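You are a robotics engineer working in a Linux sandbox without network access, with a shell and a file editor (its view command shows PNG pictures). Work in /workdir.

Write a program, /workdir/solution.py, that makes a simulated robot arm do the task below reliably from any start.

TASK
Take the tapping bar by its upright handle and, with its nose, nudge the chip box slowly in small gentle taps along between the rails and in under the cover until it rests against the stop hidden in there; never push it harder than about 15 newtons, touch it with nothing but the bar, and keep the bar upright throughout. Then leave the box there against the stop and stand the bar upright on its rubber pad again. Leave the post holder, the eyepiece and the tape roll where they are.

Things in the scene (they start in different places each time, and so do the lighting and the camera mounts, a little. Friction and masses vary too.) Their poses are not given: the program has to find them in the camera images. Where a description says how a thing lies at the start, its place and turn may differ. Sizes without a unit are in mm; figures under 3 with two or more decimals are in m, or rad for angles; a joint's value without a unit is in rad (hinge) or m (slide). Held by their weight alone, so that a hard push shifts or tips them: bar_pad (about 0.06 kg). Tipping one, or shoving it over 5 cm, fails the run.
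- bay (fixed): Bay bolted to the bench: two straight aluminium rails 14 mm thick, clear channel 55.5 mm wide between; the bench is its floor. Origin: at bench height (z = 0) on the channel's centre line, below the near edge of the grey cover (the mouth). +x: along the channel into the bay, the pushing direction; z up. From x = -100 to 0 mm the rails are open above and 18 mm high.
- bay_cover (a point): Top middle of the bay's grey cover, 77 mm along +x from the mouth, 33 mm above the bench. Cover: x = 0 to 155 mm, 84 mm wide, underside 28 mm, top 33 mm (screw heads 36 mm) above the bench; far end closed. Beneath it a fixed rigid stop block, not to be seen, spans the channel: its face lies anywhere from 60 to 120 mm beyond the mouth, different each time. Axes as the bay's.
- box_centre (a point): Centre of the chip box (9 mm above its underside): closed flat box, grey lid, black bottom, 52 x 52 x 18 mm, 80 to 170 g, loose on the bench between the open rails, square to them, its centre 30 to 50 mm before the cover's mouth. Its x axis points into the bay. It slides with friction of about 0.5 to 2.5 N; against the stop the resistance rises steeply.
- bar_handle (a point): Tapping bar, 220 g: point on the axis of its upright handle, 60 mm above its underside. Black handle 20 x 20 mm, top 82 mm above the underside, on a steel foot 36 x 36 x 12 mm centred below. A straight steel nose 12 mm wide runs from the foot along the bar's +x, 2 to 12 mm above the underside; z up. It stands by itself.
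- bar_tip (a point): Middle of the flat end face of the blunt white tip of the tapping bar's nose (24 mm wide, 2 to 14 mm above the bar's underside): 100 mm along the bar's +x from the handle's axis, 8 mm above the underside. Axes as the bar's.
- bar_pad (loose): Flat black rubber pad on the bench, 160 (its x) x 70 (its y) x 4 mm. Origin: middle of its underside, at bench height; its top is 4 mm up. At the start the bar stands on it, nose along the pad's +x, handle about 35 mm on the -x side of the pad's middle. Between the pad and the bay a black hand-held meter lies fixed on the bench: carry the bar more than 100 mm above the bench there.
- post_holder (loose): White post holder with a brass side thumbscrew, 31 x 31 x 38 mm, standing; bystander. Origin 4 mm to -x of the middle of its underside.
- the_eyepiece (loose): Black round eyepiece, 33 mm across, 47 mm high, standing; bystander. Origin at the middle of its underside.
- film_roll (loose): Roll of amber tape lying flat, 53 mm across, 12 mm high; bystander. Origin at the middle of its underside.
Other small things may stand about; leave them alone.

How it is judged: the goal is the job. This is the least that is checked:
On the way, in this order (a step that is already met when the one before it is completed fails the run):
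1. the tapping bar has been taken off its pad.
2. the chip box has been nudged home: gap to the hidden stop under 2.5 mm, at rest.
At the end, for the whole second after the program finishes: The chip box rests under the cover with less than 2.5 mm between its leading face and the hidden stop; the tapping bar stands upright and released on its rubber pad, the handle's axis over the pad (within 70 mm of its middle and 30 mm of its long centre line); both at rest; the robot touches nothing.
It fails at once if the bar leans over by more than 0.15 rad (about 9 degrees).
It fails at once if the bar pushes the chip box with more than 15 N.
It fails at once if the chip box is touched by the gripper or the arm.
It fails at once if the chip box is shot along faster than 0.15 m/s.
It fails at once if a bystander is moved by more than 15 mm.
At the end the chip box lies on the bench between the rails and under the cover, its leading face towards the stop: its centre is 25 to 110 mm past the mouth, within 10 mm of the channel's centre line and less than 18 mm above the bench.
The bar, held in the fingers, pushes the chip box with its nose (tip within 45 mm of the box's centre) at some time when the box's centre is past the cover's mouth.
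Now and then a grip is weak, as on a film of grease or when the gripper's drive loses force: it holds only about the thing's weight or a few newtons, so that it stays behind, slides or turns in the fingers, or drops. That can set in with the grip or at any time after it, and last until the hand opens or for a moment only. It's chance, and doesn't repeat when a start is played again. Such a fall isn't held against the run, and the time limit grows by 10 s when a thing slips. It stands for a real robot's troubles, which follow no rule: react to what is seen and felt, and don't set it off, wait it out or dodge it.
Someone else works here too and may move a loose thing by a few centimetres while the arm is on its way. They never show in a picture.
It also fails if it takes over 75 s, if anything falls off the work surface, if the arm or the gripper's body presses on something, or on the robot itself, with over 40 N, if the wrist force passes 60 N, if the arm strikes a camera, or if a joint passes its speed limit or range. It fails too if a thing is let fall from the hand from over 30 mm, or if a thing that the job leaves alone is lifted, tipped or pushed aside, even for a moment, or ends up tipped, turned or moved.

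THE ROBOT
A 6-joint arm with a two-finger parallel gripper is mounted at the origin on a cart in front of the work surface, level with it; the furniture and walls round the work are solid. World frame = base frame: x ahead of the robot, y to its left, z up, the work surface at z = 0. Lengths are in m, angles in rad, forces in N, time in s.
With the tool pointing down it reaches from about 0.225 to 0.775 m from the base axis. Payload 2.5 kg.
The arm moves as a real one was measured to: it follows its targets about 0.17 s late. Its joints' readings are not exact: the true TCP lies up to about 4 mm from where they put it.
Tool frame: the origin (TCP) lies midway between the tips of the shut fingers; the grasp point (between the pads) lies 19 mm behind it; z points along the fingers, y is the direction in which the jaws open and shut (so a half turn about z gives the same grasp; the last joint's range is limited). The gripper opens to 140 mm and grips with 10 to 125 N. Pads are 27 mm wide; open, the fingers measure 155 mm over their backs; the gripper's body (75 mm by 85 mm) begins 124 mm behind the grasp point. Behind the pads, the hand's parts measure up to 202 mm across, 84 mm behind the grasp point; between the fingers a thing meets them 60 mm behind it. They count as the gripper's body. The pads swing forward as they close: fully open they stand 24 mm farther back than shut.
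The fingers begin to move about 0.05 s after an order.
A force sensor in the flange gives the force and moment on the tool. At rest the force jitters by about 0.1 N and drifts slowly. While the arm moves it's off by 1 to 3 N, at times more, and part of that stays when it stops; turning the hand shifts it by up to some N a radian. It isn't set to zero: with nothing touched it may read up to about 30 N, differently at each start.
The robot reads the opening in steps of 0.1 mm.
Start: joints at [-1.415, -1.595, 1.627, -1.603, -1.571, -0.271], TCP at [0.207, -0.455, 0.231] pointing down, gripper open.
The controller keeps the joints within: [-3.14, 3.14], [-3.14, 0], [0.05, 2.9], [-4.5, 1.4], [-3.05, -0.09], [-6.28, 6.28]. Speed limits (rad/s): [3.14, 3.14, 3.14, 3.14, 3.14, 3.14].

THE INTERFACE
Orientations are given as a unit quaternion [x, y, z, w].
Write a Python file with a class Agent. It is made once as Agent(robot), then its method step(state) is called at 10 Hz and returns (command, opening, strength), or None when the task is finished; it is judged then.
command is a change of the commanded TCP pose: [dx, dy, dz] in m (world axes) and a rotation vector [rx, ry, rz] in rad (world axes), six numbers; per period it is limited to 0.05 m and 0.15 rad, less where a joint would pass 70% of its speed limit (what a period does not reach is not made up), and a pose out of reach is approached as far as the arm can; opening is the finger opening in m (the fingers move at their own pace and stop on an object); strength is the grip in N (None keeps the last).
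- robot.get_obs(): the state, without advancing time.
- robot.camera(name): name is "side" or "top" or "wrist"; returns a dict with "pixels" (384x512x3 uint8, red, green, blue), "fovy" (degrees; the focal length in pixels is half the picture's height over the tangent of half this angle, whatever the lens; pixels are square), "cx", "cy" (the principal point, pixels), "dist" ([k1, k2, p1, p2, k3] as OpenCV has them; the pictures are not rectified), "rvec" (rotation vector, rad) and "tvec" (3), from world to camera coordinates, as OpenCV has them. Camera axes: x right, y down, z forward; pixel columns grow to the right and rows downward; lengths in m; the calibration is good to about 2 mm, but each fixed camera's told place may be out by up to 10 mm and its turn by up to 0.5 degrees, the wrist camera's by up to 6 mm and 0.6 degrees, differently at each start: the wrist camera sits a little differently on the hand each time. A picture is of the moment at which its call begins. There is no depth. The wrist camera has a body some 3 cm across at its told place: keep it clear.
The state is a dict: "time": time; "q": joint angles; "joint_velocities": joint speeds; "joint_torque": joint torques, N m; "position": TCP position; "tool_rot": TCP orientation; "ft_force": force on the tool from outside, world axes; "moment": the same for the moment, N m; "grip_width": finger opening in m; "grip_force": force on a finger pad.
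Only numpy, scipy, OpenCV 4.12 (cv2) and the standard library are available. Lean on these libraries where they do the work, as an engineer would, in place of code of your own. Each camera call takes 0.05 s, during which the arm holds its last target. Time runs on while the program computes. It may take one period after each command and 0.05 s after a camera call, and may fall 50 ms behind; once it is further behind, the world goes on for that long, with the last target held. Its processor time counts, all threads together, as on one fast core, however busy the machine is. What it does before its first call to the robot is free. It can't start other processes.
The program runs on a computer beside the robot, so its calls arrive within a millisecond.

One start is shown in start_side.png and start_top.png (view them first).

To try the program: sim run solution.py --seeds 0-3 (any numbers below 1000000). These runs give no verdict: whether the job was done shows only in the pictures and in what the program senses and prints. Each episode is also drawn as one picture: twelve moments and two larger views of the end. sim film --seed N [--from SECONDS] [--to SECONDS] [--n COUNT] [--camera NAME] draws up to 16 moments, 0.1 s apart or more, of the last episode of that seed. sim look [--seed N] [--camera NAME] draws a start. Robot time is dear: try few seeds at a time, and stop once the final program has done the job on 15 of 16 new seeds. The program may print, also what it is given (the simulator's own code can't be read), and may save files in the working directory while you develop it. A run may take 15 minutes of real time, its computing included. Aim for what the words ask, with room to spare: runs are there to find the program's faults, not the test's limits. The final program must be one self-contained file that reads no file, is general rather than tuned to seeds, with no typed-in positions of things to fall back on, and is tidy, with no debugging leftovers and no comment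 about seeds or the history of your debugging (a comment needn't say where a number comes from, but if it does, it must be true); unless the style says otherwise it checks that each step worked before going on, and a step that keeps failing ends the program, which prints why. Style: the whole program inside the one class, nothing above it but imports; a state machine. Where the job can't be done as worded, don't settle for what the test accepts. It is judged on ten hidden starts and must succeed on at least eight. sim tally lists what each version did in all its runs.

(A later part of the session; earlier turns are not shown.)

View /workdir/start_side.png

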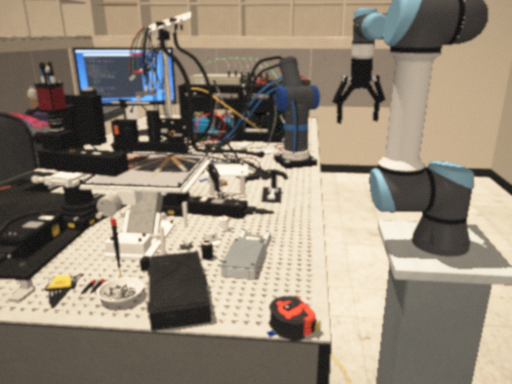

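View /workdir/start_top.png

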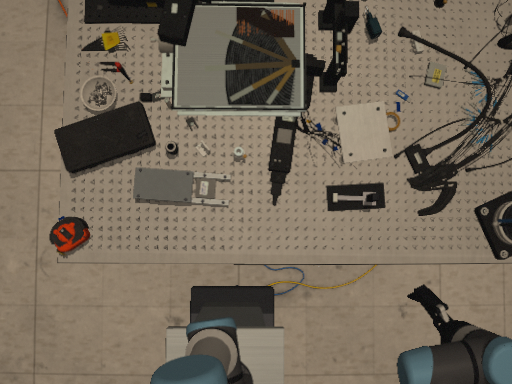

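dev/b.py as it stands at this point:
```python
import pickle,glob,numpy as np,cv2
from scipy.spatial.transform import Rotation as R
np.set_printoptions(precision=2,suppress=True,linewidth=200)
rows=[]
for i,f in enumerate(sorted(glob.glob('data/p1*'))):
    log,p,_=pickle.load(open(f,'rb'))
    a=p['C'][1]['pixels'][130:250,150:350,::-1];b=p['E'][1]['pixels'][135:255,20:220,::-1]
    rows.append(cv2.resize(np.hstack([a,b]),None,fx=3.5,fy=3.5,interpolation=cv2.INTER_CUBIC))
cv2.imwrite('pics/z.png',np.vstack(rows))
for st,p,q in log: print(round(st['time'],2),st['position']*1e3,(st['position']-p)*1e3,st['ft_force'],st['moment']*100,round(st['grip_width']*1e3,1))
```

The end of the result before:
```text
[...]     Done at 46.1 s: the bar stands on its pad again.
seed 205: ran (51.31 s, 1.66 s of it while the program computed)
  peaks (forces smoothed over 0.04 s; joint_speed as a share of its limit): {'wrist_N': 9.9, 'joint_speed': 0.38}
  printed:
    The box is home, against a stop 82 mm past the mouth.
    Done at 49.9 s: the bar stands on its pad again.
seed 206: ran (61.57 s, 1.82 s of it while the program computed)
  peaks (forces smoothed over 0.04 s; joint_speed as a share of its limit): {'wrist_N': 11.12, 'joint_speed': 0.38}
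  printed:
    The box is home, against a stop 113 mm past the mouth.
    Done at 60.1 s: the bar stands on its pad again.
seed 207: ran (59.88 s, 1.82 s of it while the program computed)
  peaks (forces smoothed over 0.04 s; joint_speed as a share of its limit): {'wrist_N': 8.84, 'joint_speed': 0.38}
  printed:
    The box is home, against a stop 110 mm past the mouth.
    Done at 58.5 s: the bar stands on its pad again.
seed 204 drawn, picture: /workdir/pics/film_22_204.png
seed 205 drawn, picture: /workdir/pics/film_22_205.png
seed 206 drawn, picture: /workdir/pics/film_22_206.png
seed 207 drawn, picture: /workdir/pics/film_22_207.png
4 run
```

```bash
cd /workdir; sim film --seed 204 --from 30 --to 37.5 --n 6 --camera wrist; sim film --seed 204 --from 6.8 --to 13 --n 12 --camera wrist
```

View /workdir/pics/film_22_204.png

```text
picture: /workdir/pics/part_1_204.png
picture: /workdir/pics/part_2_204.png
```

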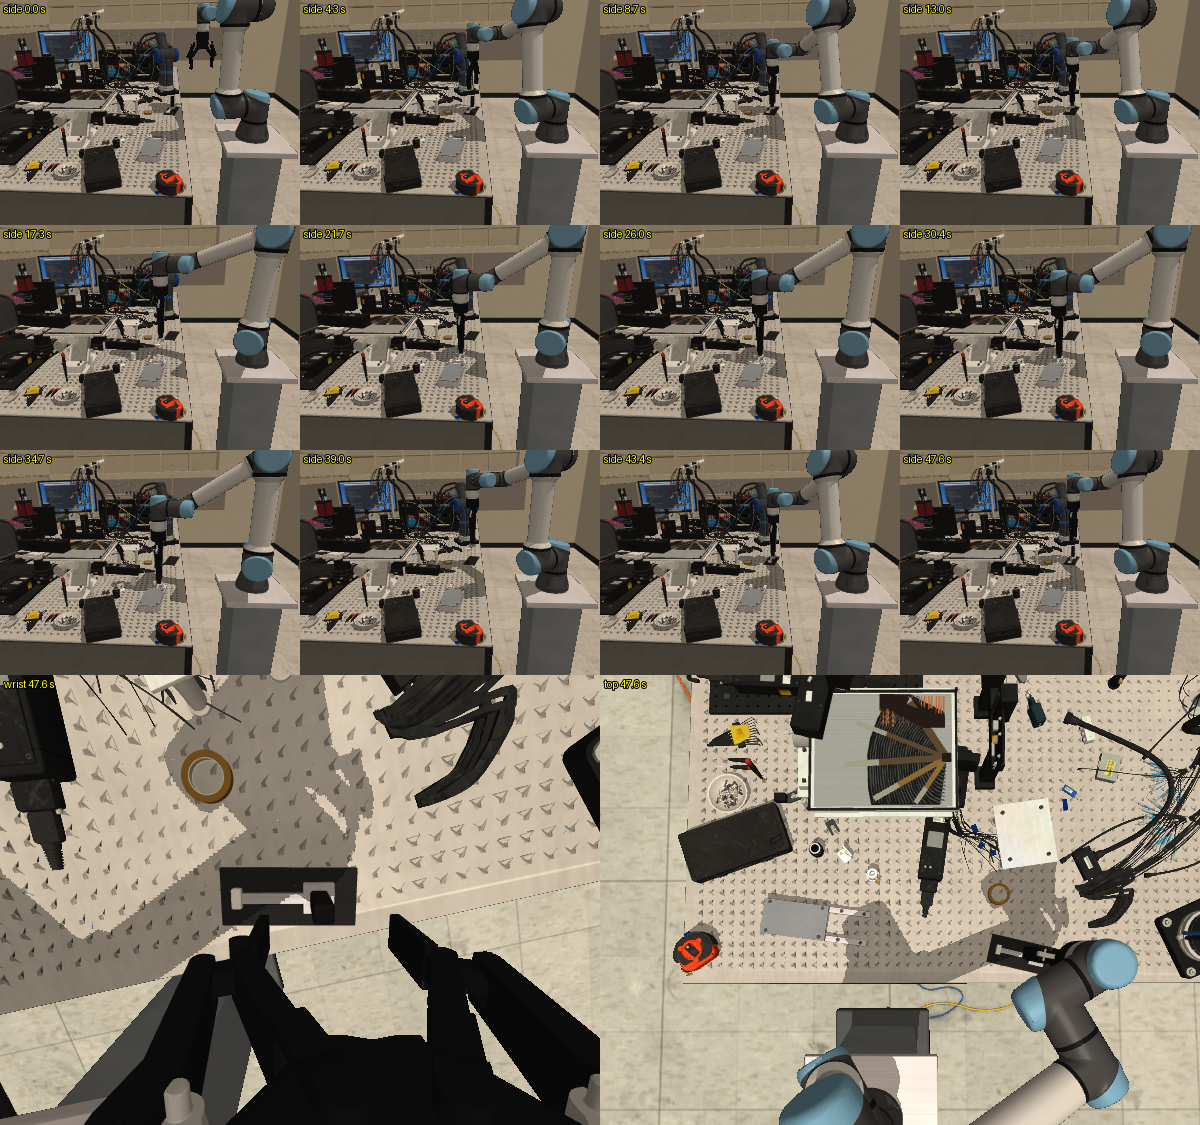

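View /workdir/pics/part_1_204.png

View /workdir/pics/part_2_204.png

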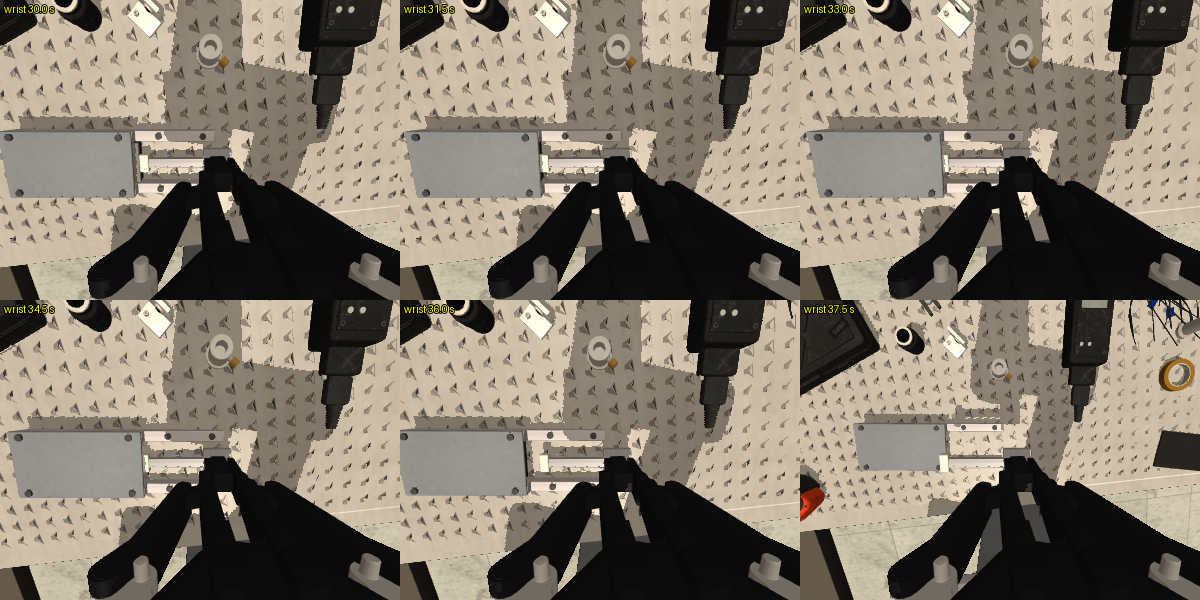

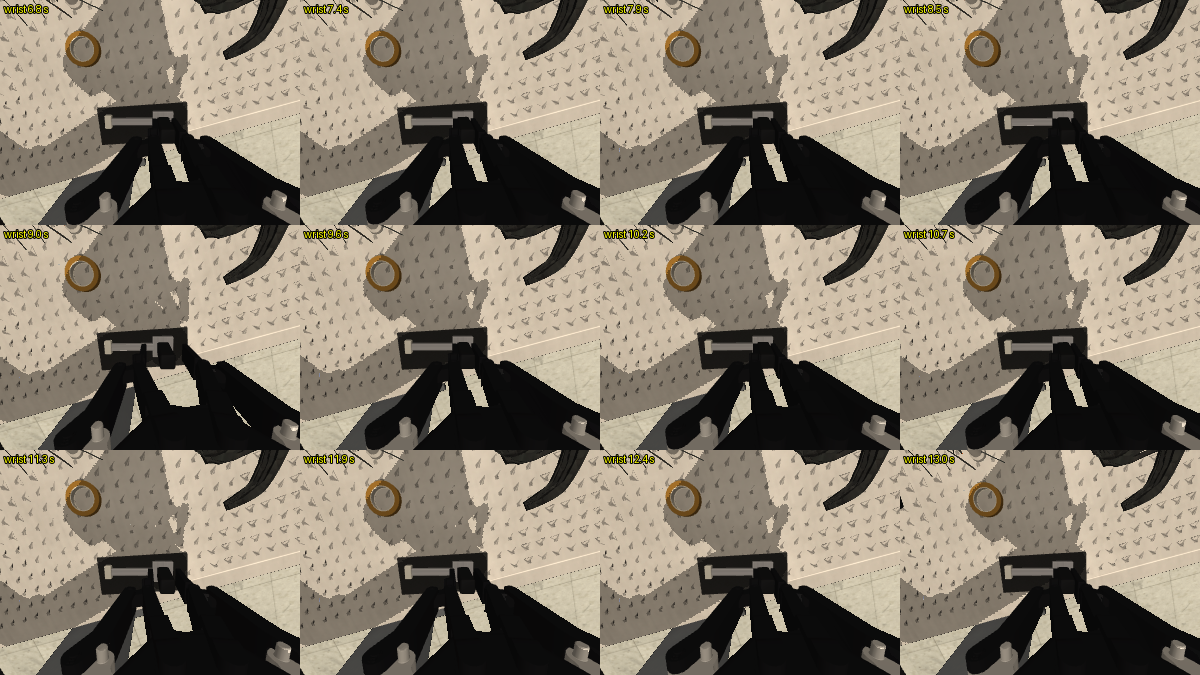

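```bash
cd /workdir; sim run solution.py --seeds 208-211; sim run solution.py --seeds 212-215
```

```text
seed 208: ran (63.44 s, 1.89 s of it while the program computed)
  peaks (forces smoothed over 0.04 s; joint_speed as a share of its limit): {'wrist_N': 9.47, 'joint_speed': 0.38}
  printed:
    The box is home, against a stop 113 mm past the mouth.
    Done at 62.0 s: the bar stands on its pad again.
seed 209: ran (57.28 s, 2.02 s of it while the program computed)
  peaks (forces smoothed over 0.04 s; joint_speed as a share of its limit): {'wrist_N': 8.6, 'joint_speed': 0.38}
  printed:
    9.7 s: the grip gave way while lifting; trying again.
    The box is home, against a stop 67 mm past the mouth.
    Done at 55.9 s: the bar stands on its pad again.
seed 210: ran (46.18 s, 1.73 s of it while the program computed)
  peaks (forces smoothed over 0.04 s; joint_speed as a share of its limit): {'wrist_N': 12.73, 'joint_speed': 0.38}
  printed:
    The box is home, against a stop 67 mm past the mouth.
    Done at 44.8 s: the bar stands on its pad again.
seed 211: ran (51.53 s, 1.68 s of it while the program computed)
  peaks (forces smoothed over 0.04 s; joint_speed as a share of its limit): {'wrist_N': 13.32, 'joint_speed': 0.38}
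  printed:
    The box is home, against a stop 80 mm past the mouth.
    Done at 50.1 s: the bar stands on its pad again.
seed 208 drawn, picture: /workdir/pics/film_26_208.png
seed 209 drawn, picture: /workdir/pics/film_26_209.png
seed 210 drawn, picture: /workdir/pics/film_26_210.png
seed 211 drawn, picture: /workdir/pics/film_26_211.png
4 run
seed 212: ran (48.67 s, 1.97 s of it while the program computed)
  peaks (forces smoothed over 0.04 s; joint_speed as a share of its limit): {'wrist_N': 10.76, 'joint_speed': 0.39}
  printed:
    The box is home, against a stop 69 mm past the mouth.
    Done at 47.2 s: the bar stands on its pad again.
seed 213: ran (64.34 s, 1.84 s of it while the program computed)
  peaks (forces smoothed over 0.04 s; joint_speed as a share of its limit): {'wrist_N': 13.26, 'joint_speed': 0.38}
  printed:
    15.7 s: the bar slipped on its way to the bay; trying again.
    The box is home, against a stop 109 mm past the mouth.
    Done at 62.8 s: the bar stands on its pad again.
seed 214: ran (58.08 s, 1.88 s of it while the program computed)
  peaks (forces smoothed over 0.04 s; joint_speed as a share of its limit): {'wrist_N': 8.12, 'joint_speed': 0.38}
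  printed:
    7.9 s: the grip gave way while lifting; trying again.
    The box is home, against a stop 86 mm past the mouth.
    Done at 56.6 s: the bar stands on its pad again.
seed 215: ran (54.32 s, 1.87 s of it while the program computed)
  peaks (forces smoothed over 0.04 s; joint_speed as a share of its limit): {'wrist_N': 11.94, 'joint_speed': 0.4}
  printed:
    The box is home, against a stop 94 mm past the mouth.
    Done at 52.9 s: the bar stands on its pad again.
seed 212 drawn, picture: /workdir/pics/film_30_212.png
seed 213 drawn, picture: /workdir/pics/film_30_213.png
seed 214 drawn, picture: /workdir/pics/film_30_214.png
seed 215 drawn, picture: /workdir/pics/film_30_215.png
4 run
```

```bash
cd /workdir; sim tally; python3 -c "
import cv2,glob,numpy as np
a=[]
for s in range(200,216):
    im=cv2.imread(glob.glob(f'pics/film_*_{s}.png')[0]);t=im[815:1005,720:1120].copy();w=cv2.resize(im[850:950,200:400],(400,200));a.append(cv2.putText(np.vstack([t,w[20:170]]),str(s),(3,18),0,.7,(0,0,255),2))
cv2.imwrite('pics/z.png',np.vstack([np.hstack(a[i:i+4]) for i in range(0,16,4)]))"; sim film --seed 213 --from 11 --to 20 --n 12 --camera wrist; sim film --seed 209 --from 8.4 --to 13 --n 12 --camera wrist; sed -n '520,$p' solution.py | head -90
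```

View /workdir/pics/z.png

```text
version 1, dev/probe0.py: 2 runs, on seeds 1-2; peak wrist force 0 N, highest fall 0 mm, largest shift of a thing to be left alone 0 mm
version 2, dev/probe1.py: 3 runs, on seeds 4-6; peak wrist force 2 N, highest fall 0 mm, largest shift of a thing to be left alone 0 mm
version 3, dev/probe2.py: 2 runs, on seeds 7-8; peak wrist force 12 N, highest fall 0 mm, largest shift of a thing to be left alone 0 mm
version 4, dev/logged.py: 2 runs, on seeds 13-14; peak wrist force 12 N, highest fall 0 mm, largest shift of a thing to be left alone 0 mm
version 5, dev/logged.py: 4 runs, on seeds 11-13,135; peak wrist force 11 N, highest fall 0 mm, largest shift of a thing to be left alone 0 mm
version 6, dev/logged.py: 1 runs, on seeds 11; peak wrist force 14 N, highest fall 2 mm, largest shift of a thing to be left alone 0 mm
version 7, solution.py as it stands: 16 runs, on seeds 200-215; peak wrist force 13 N, highest fall 1 mm, largest shift of a thing to be left alone 0 mm
picture: /workdir/pics/part_3_213.png
picture: /workdir/pics/part_4_209.png
        if self.tapped and self.front > -0.04:
            return True
        to_bay = np.linalg.inv(self.bay)

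        def in_channel(x, y):
            along, across = (to_bay[i, 0] * x + to_bay[i, 1] * y + to_bay[i, 3] for i in (0, 1))
            return (np.abs(across) < 0.004) & (along < 0.015)

        pose, _ = self.search(view, self.box_model, self.bay @ self.frame(-0.045), (0.06, 0.06), 0, 0.0015,
                              None, in_channel)
        pose, share = self.fit(view, self.box_model, pose, (0.003, 0.003, 0, 0, 0, 0.03))
        if share > 0.35:
            self.front = (to_bay @ pose)[0, 3] - self.BOX_HALF
        return share > 0.35

    def measure_hold(self, view, slides, sideways, reaches):
        """The hand in the bar's frame, tried for several downward slides; unchanged if not seen well."""
        best = self.seen, 0.55
        for slide in slides:
            guess = self.hand() @ np.linalg.inv(self.seen) @ self.frame(z=-slide)
            pose, share = self.fit(view, self.side_bar_model, guess, (0.001, sideways, 0.004, 0, 0.008, 0.01), reaches)
            if share - (0.06 if slide else 0) > best[1]:
                best = np.linalg.inv(pose) @ self.hand(), share
            if best[1] > 0.8:
                break
        return best[0]

    def check_hold(self, view):
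        """See how the bar sits in the fingers; returns whether this grip has slipped or is weak."""
        seen = self.measure_hold(view, np.arange(0, 0.045, 0.005), 0.0007, (2, 1.5))
        shift, turn = self.difference(self.seen, seen)
        if np.linalg.norm(shift) > 0.005 or np.linalg.norm(turn) > 0.04:
            self.held = self.held @ np.linalg.inv(self.seen) @ seen
            self.seen, self.slipped = seen, True
        return self.slipped or self.grip_is_weak()

    def map_room(self, view):
        """Map the distance to the rails and to dark things behind them, such as the meter's probe."""
        x, y = np.meshgrid(self.ROOM_CORNER[0] + np.arange(270) / 1000, self.ROOM_CORNER[1] + np.arange(240) / 1000,
                           indexing="ij")
        pixels = self.project(view, self.apply(self.bay, np.c_[x.ravel(), y.ravel(), np.full(x.size, 0.024)]))
        pixels = pixels.reshape(*x.shape, 2).astype(np.float32)
        grey = cv2.remap(view["image"].mean(2), pixels, None, cv2.INTER_LINEAR, borderMode=cv2.BORDER_REPLICATE)
        hand_row = self.project(view, self.apply(self.bar_in_hand(), self.side_bar_model[:, :3]))[:, 1].min()
        seen = (pixels[..., 1] < hand_row - 2) & (x < -0.106)
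        dark = seen & (grey < 0.38 * np.percentile(grey, 75))
        dark = cv2.morphologyEx(dark.astype(np.uint8), cv2.MORPH_OPEN, np.ones((7, 7), np.uint8)) > 0
        solid = dark | ((x > -0.1) & (np.abs(np.abs(y) - 0.03475) < 0.007))
        outside, inside = (cv2.distanceTransform(mask.astype(np.uint8), cv2.DIST_L2, 5) for mask in (~solid, solid))
        self.room = (outside - inside) / 1000

    # ------------------------------------------------------------------ geometry

    @staticmethod
    def frame(x=0.0, y=0.0, z=0.0, roll=0.0, pitch=0.0, yaw=0.0):
        """4x4 transform from a position and a rotation vector."""
        pose = np.eye(4)
        pose[:3, :3] = cv2.Rodrigues(np.array([roll, pitch, yaw], float))[0]
        pose[:3, 3] = x, y, z
        return pose

    @staticmethod
    def heading(pose):
        return np.arctan2(pose[1, 0], pose[0, 0])

    @staticmethod
    def apply(pose, points):
        return points @ pose[:3, :3].T + pose[:3, 3]

    def level(self, pose, z):
        """The upright pose at height z with the same place and heading."""
        return self.frame(pose[0, 3], pose[1, 3], z, yaw=self.heading(pose))

    @staticmethod
    def distance(first, second):
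        """Distance between two poses as seen from above."""
        return np.linalg.norm(first[:2, 3] - second[:2, 3])

    @staticmethod
    def difference(start, goal):
        """Shift and rotation vector, in world axes, that lead from one pose to another."""
        return goal[:3, 3] - start[:3, 3], Rotation.from_matrix(goal[:3, :3] @ start[:3, :3].T).as_rotvec()

    def between(self, start, goal, part):
        shift, turn = self.difference(start, goal)
        pose = self.frame(0, 0, 0, *part * turn) @ start
        pose[:3, 3] = start[:3, 3] + part * shift
        return pose

    # -------------------------------------------------------------------- models
```

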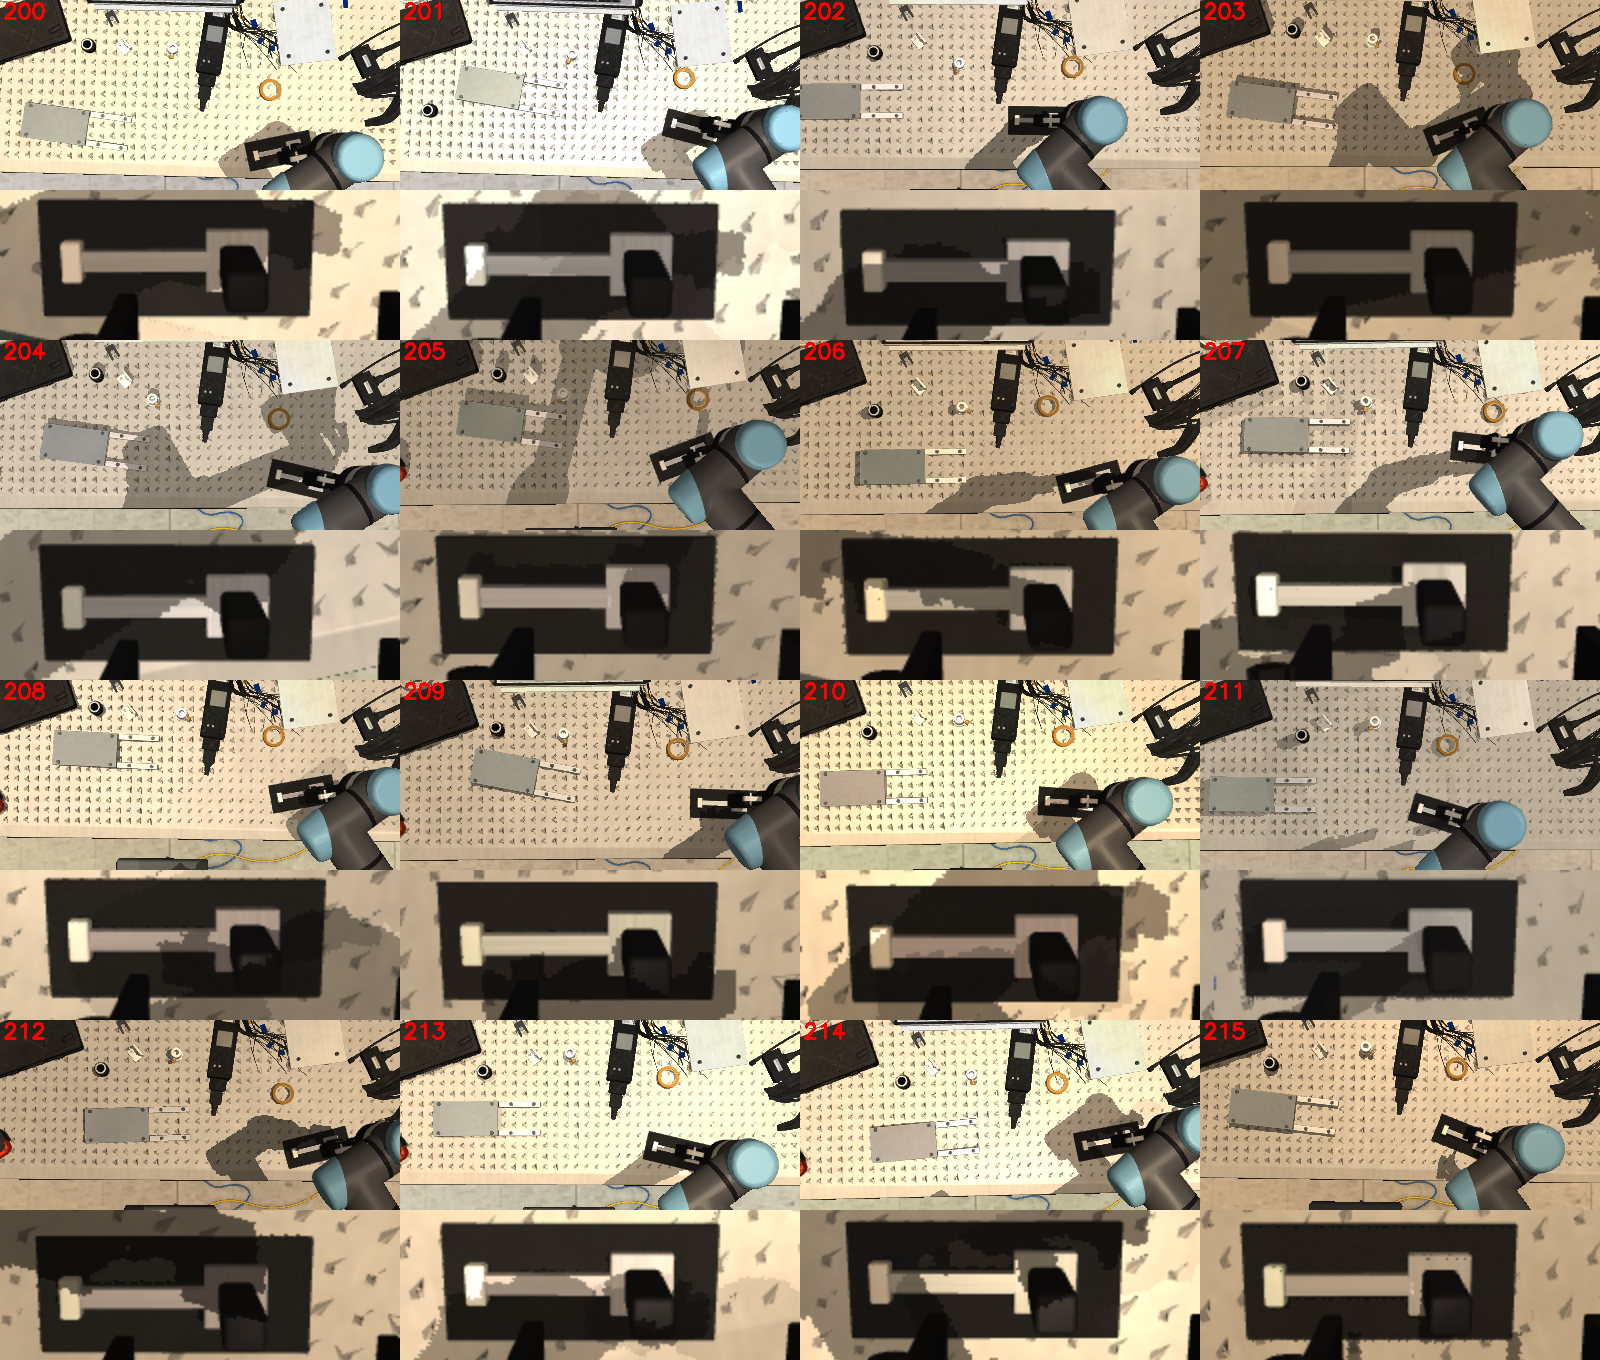

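View /workdir/pics/part_3_213.png

View /workdir/pics/part_4_209.png

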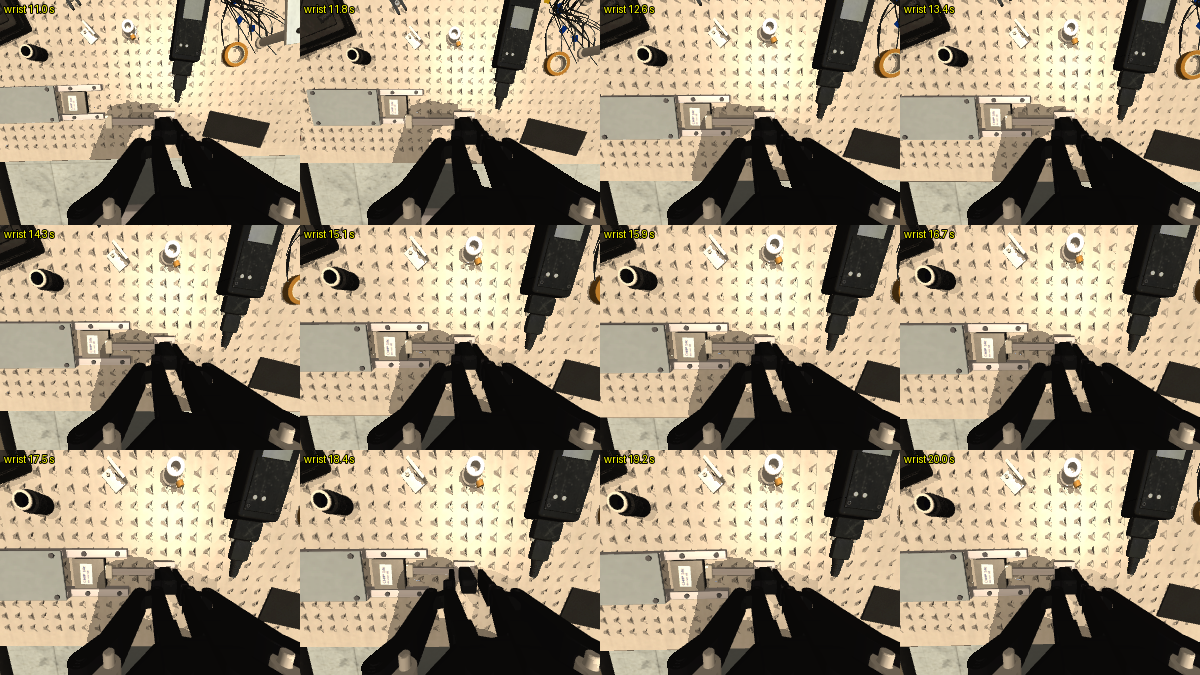

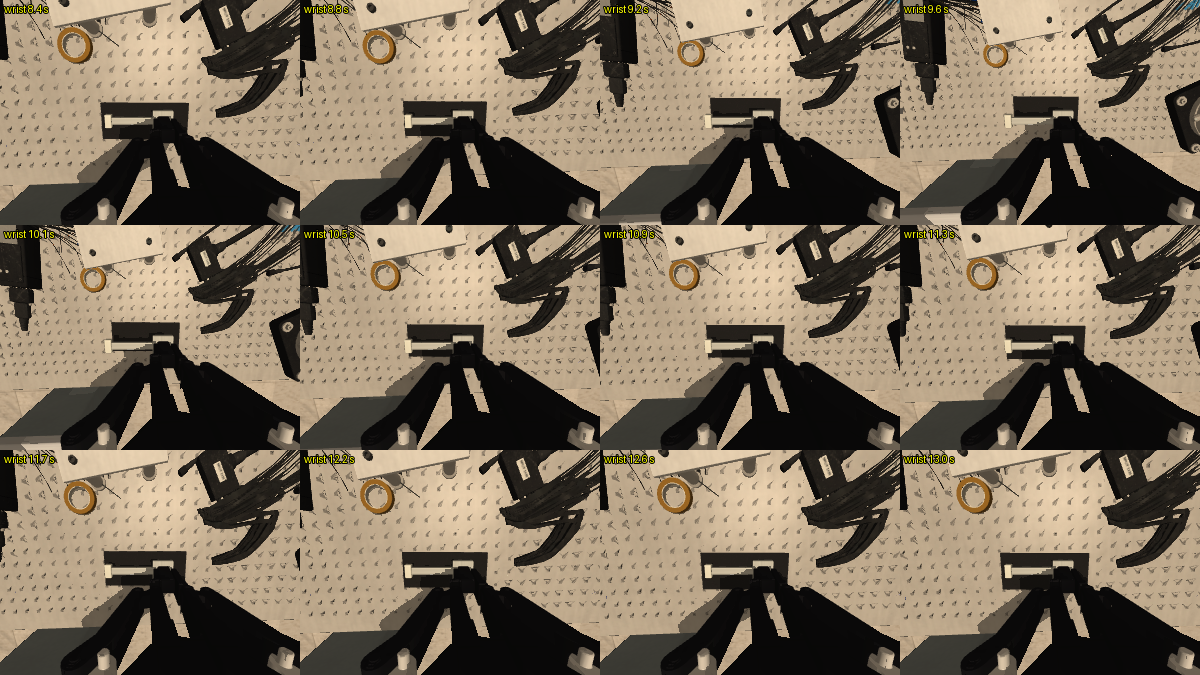

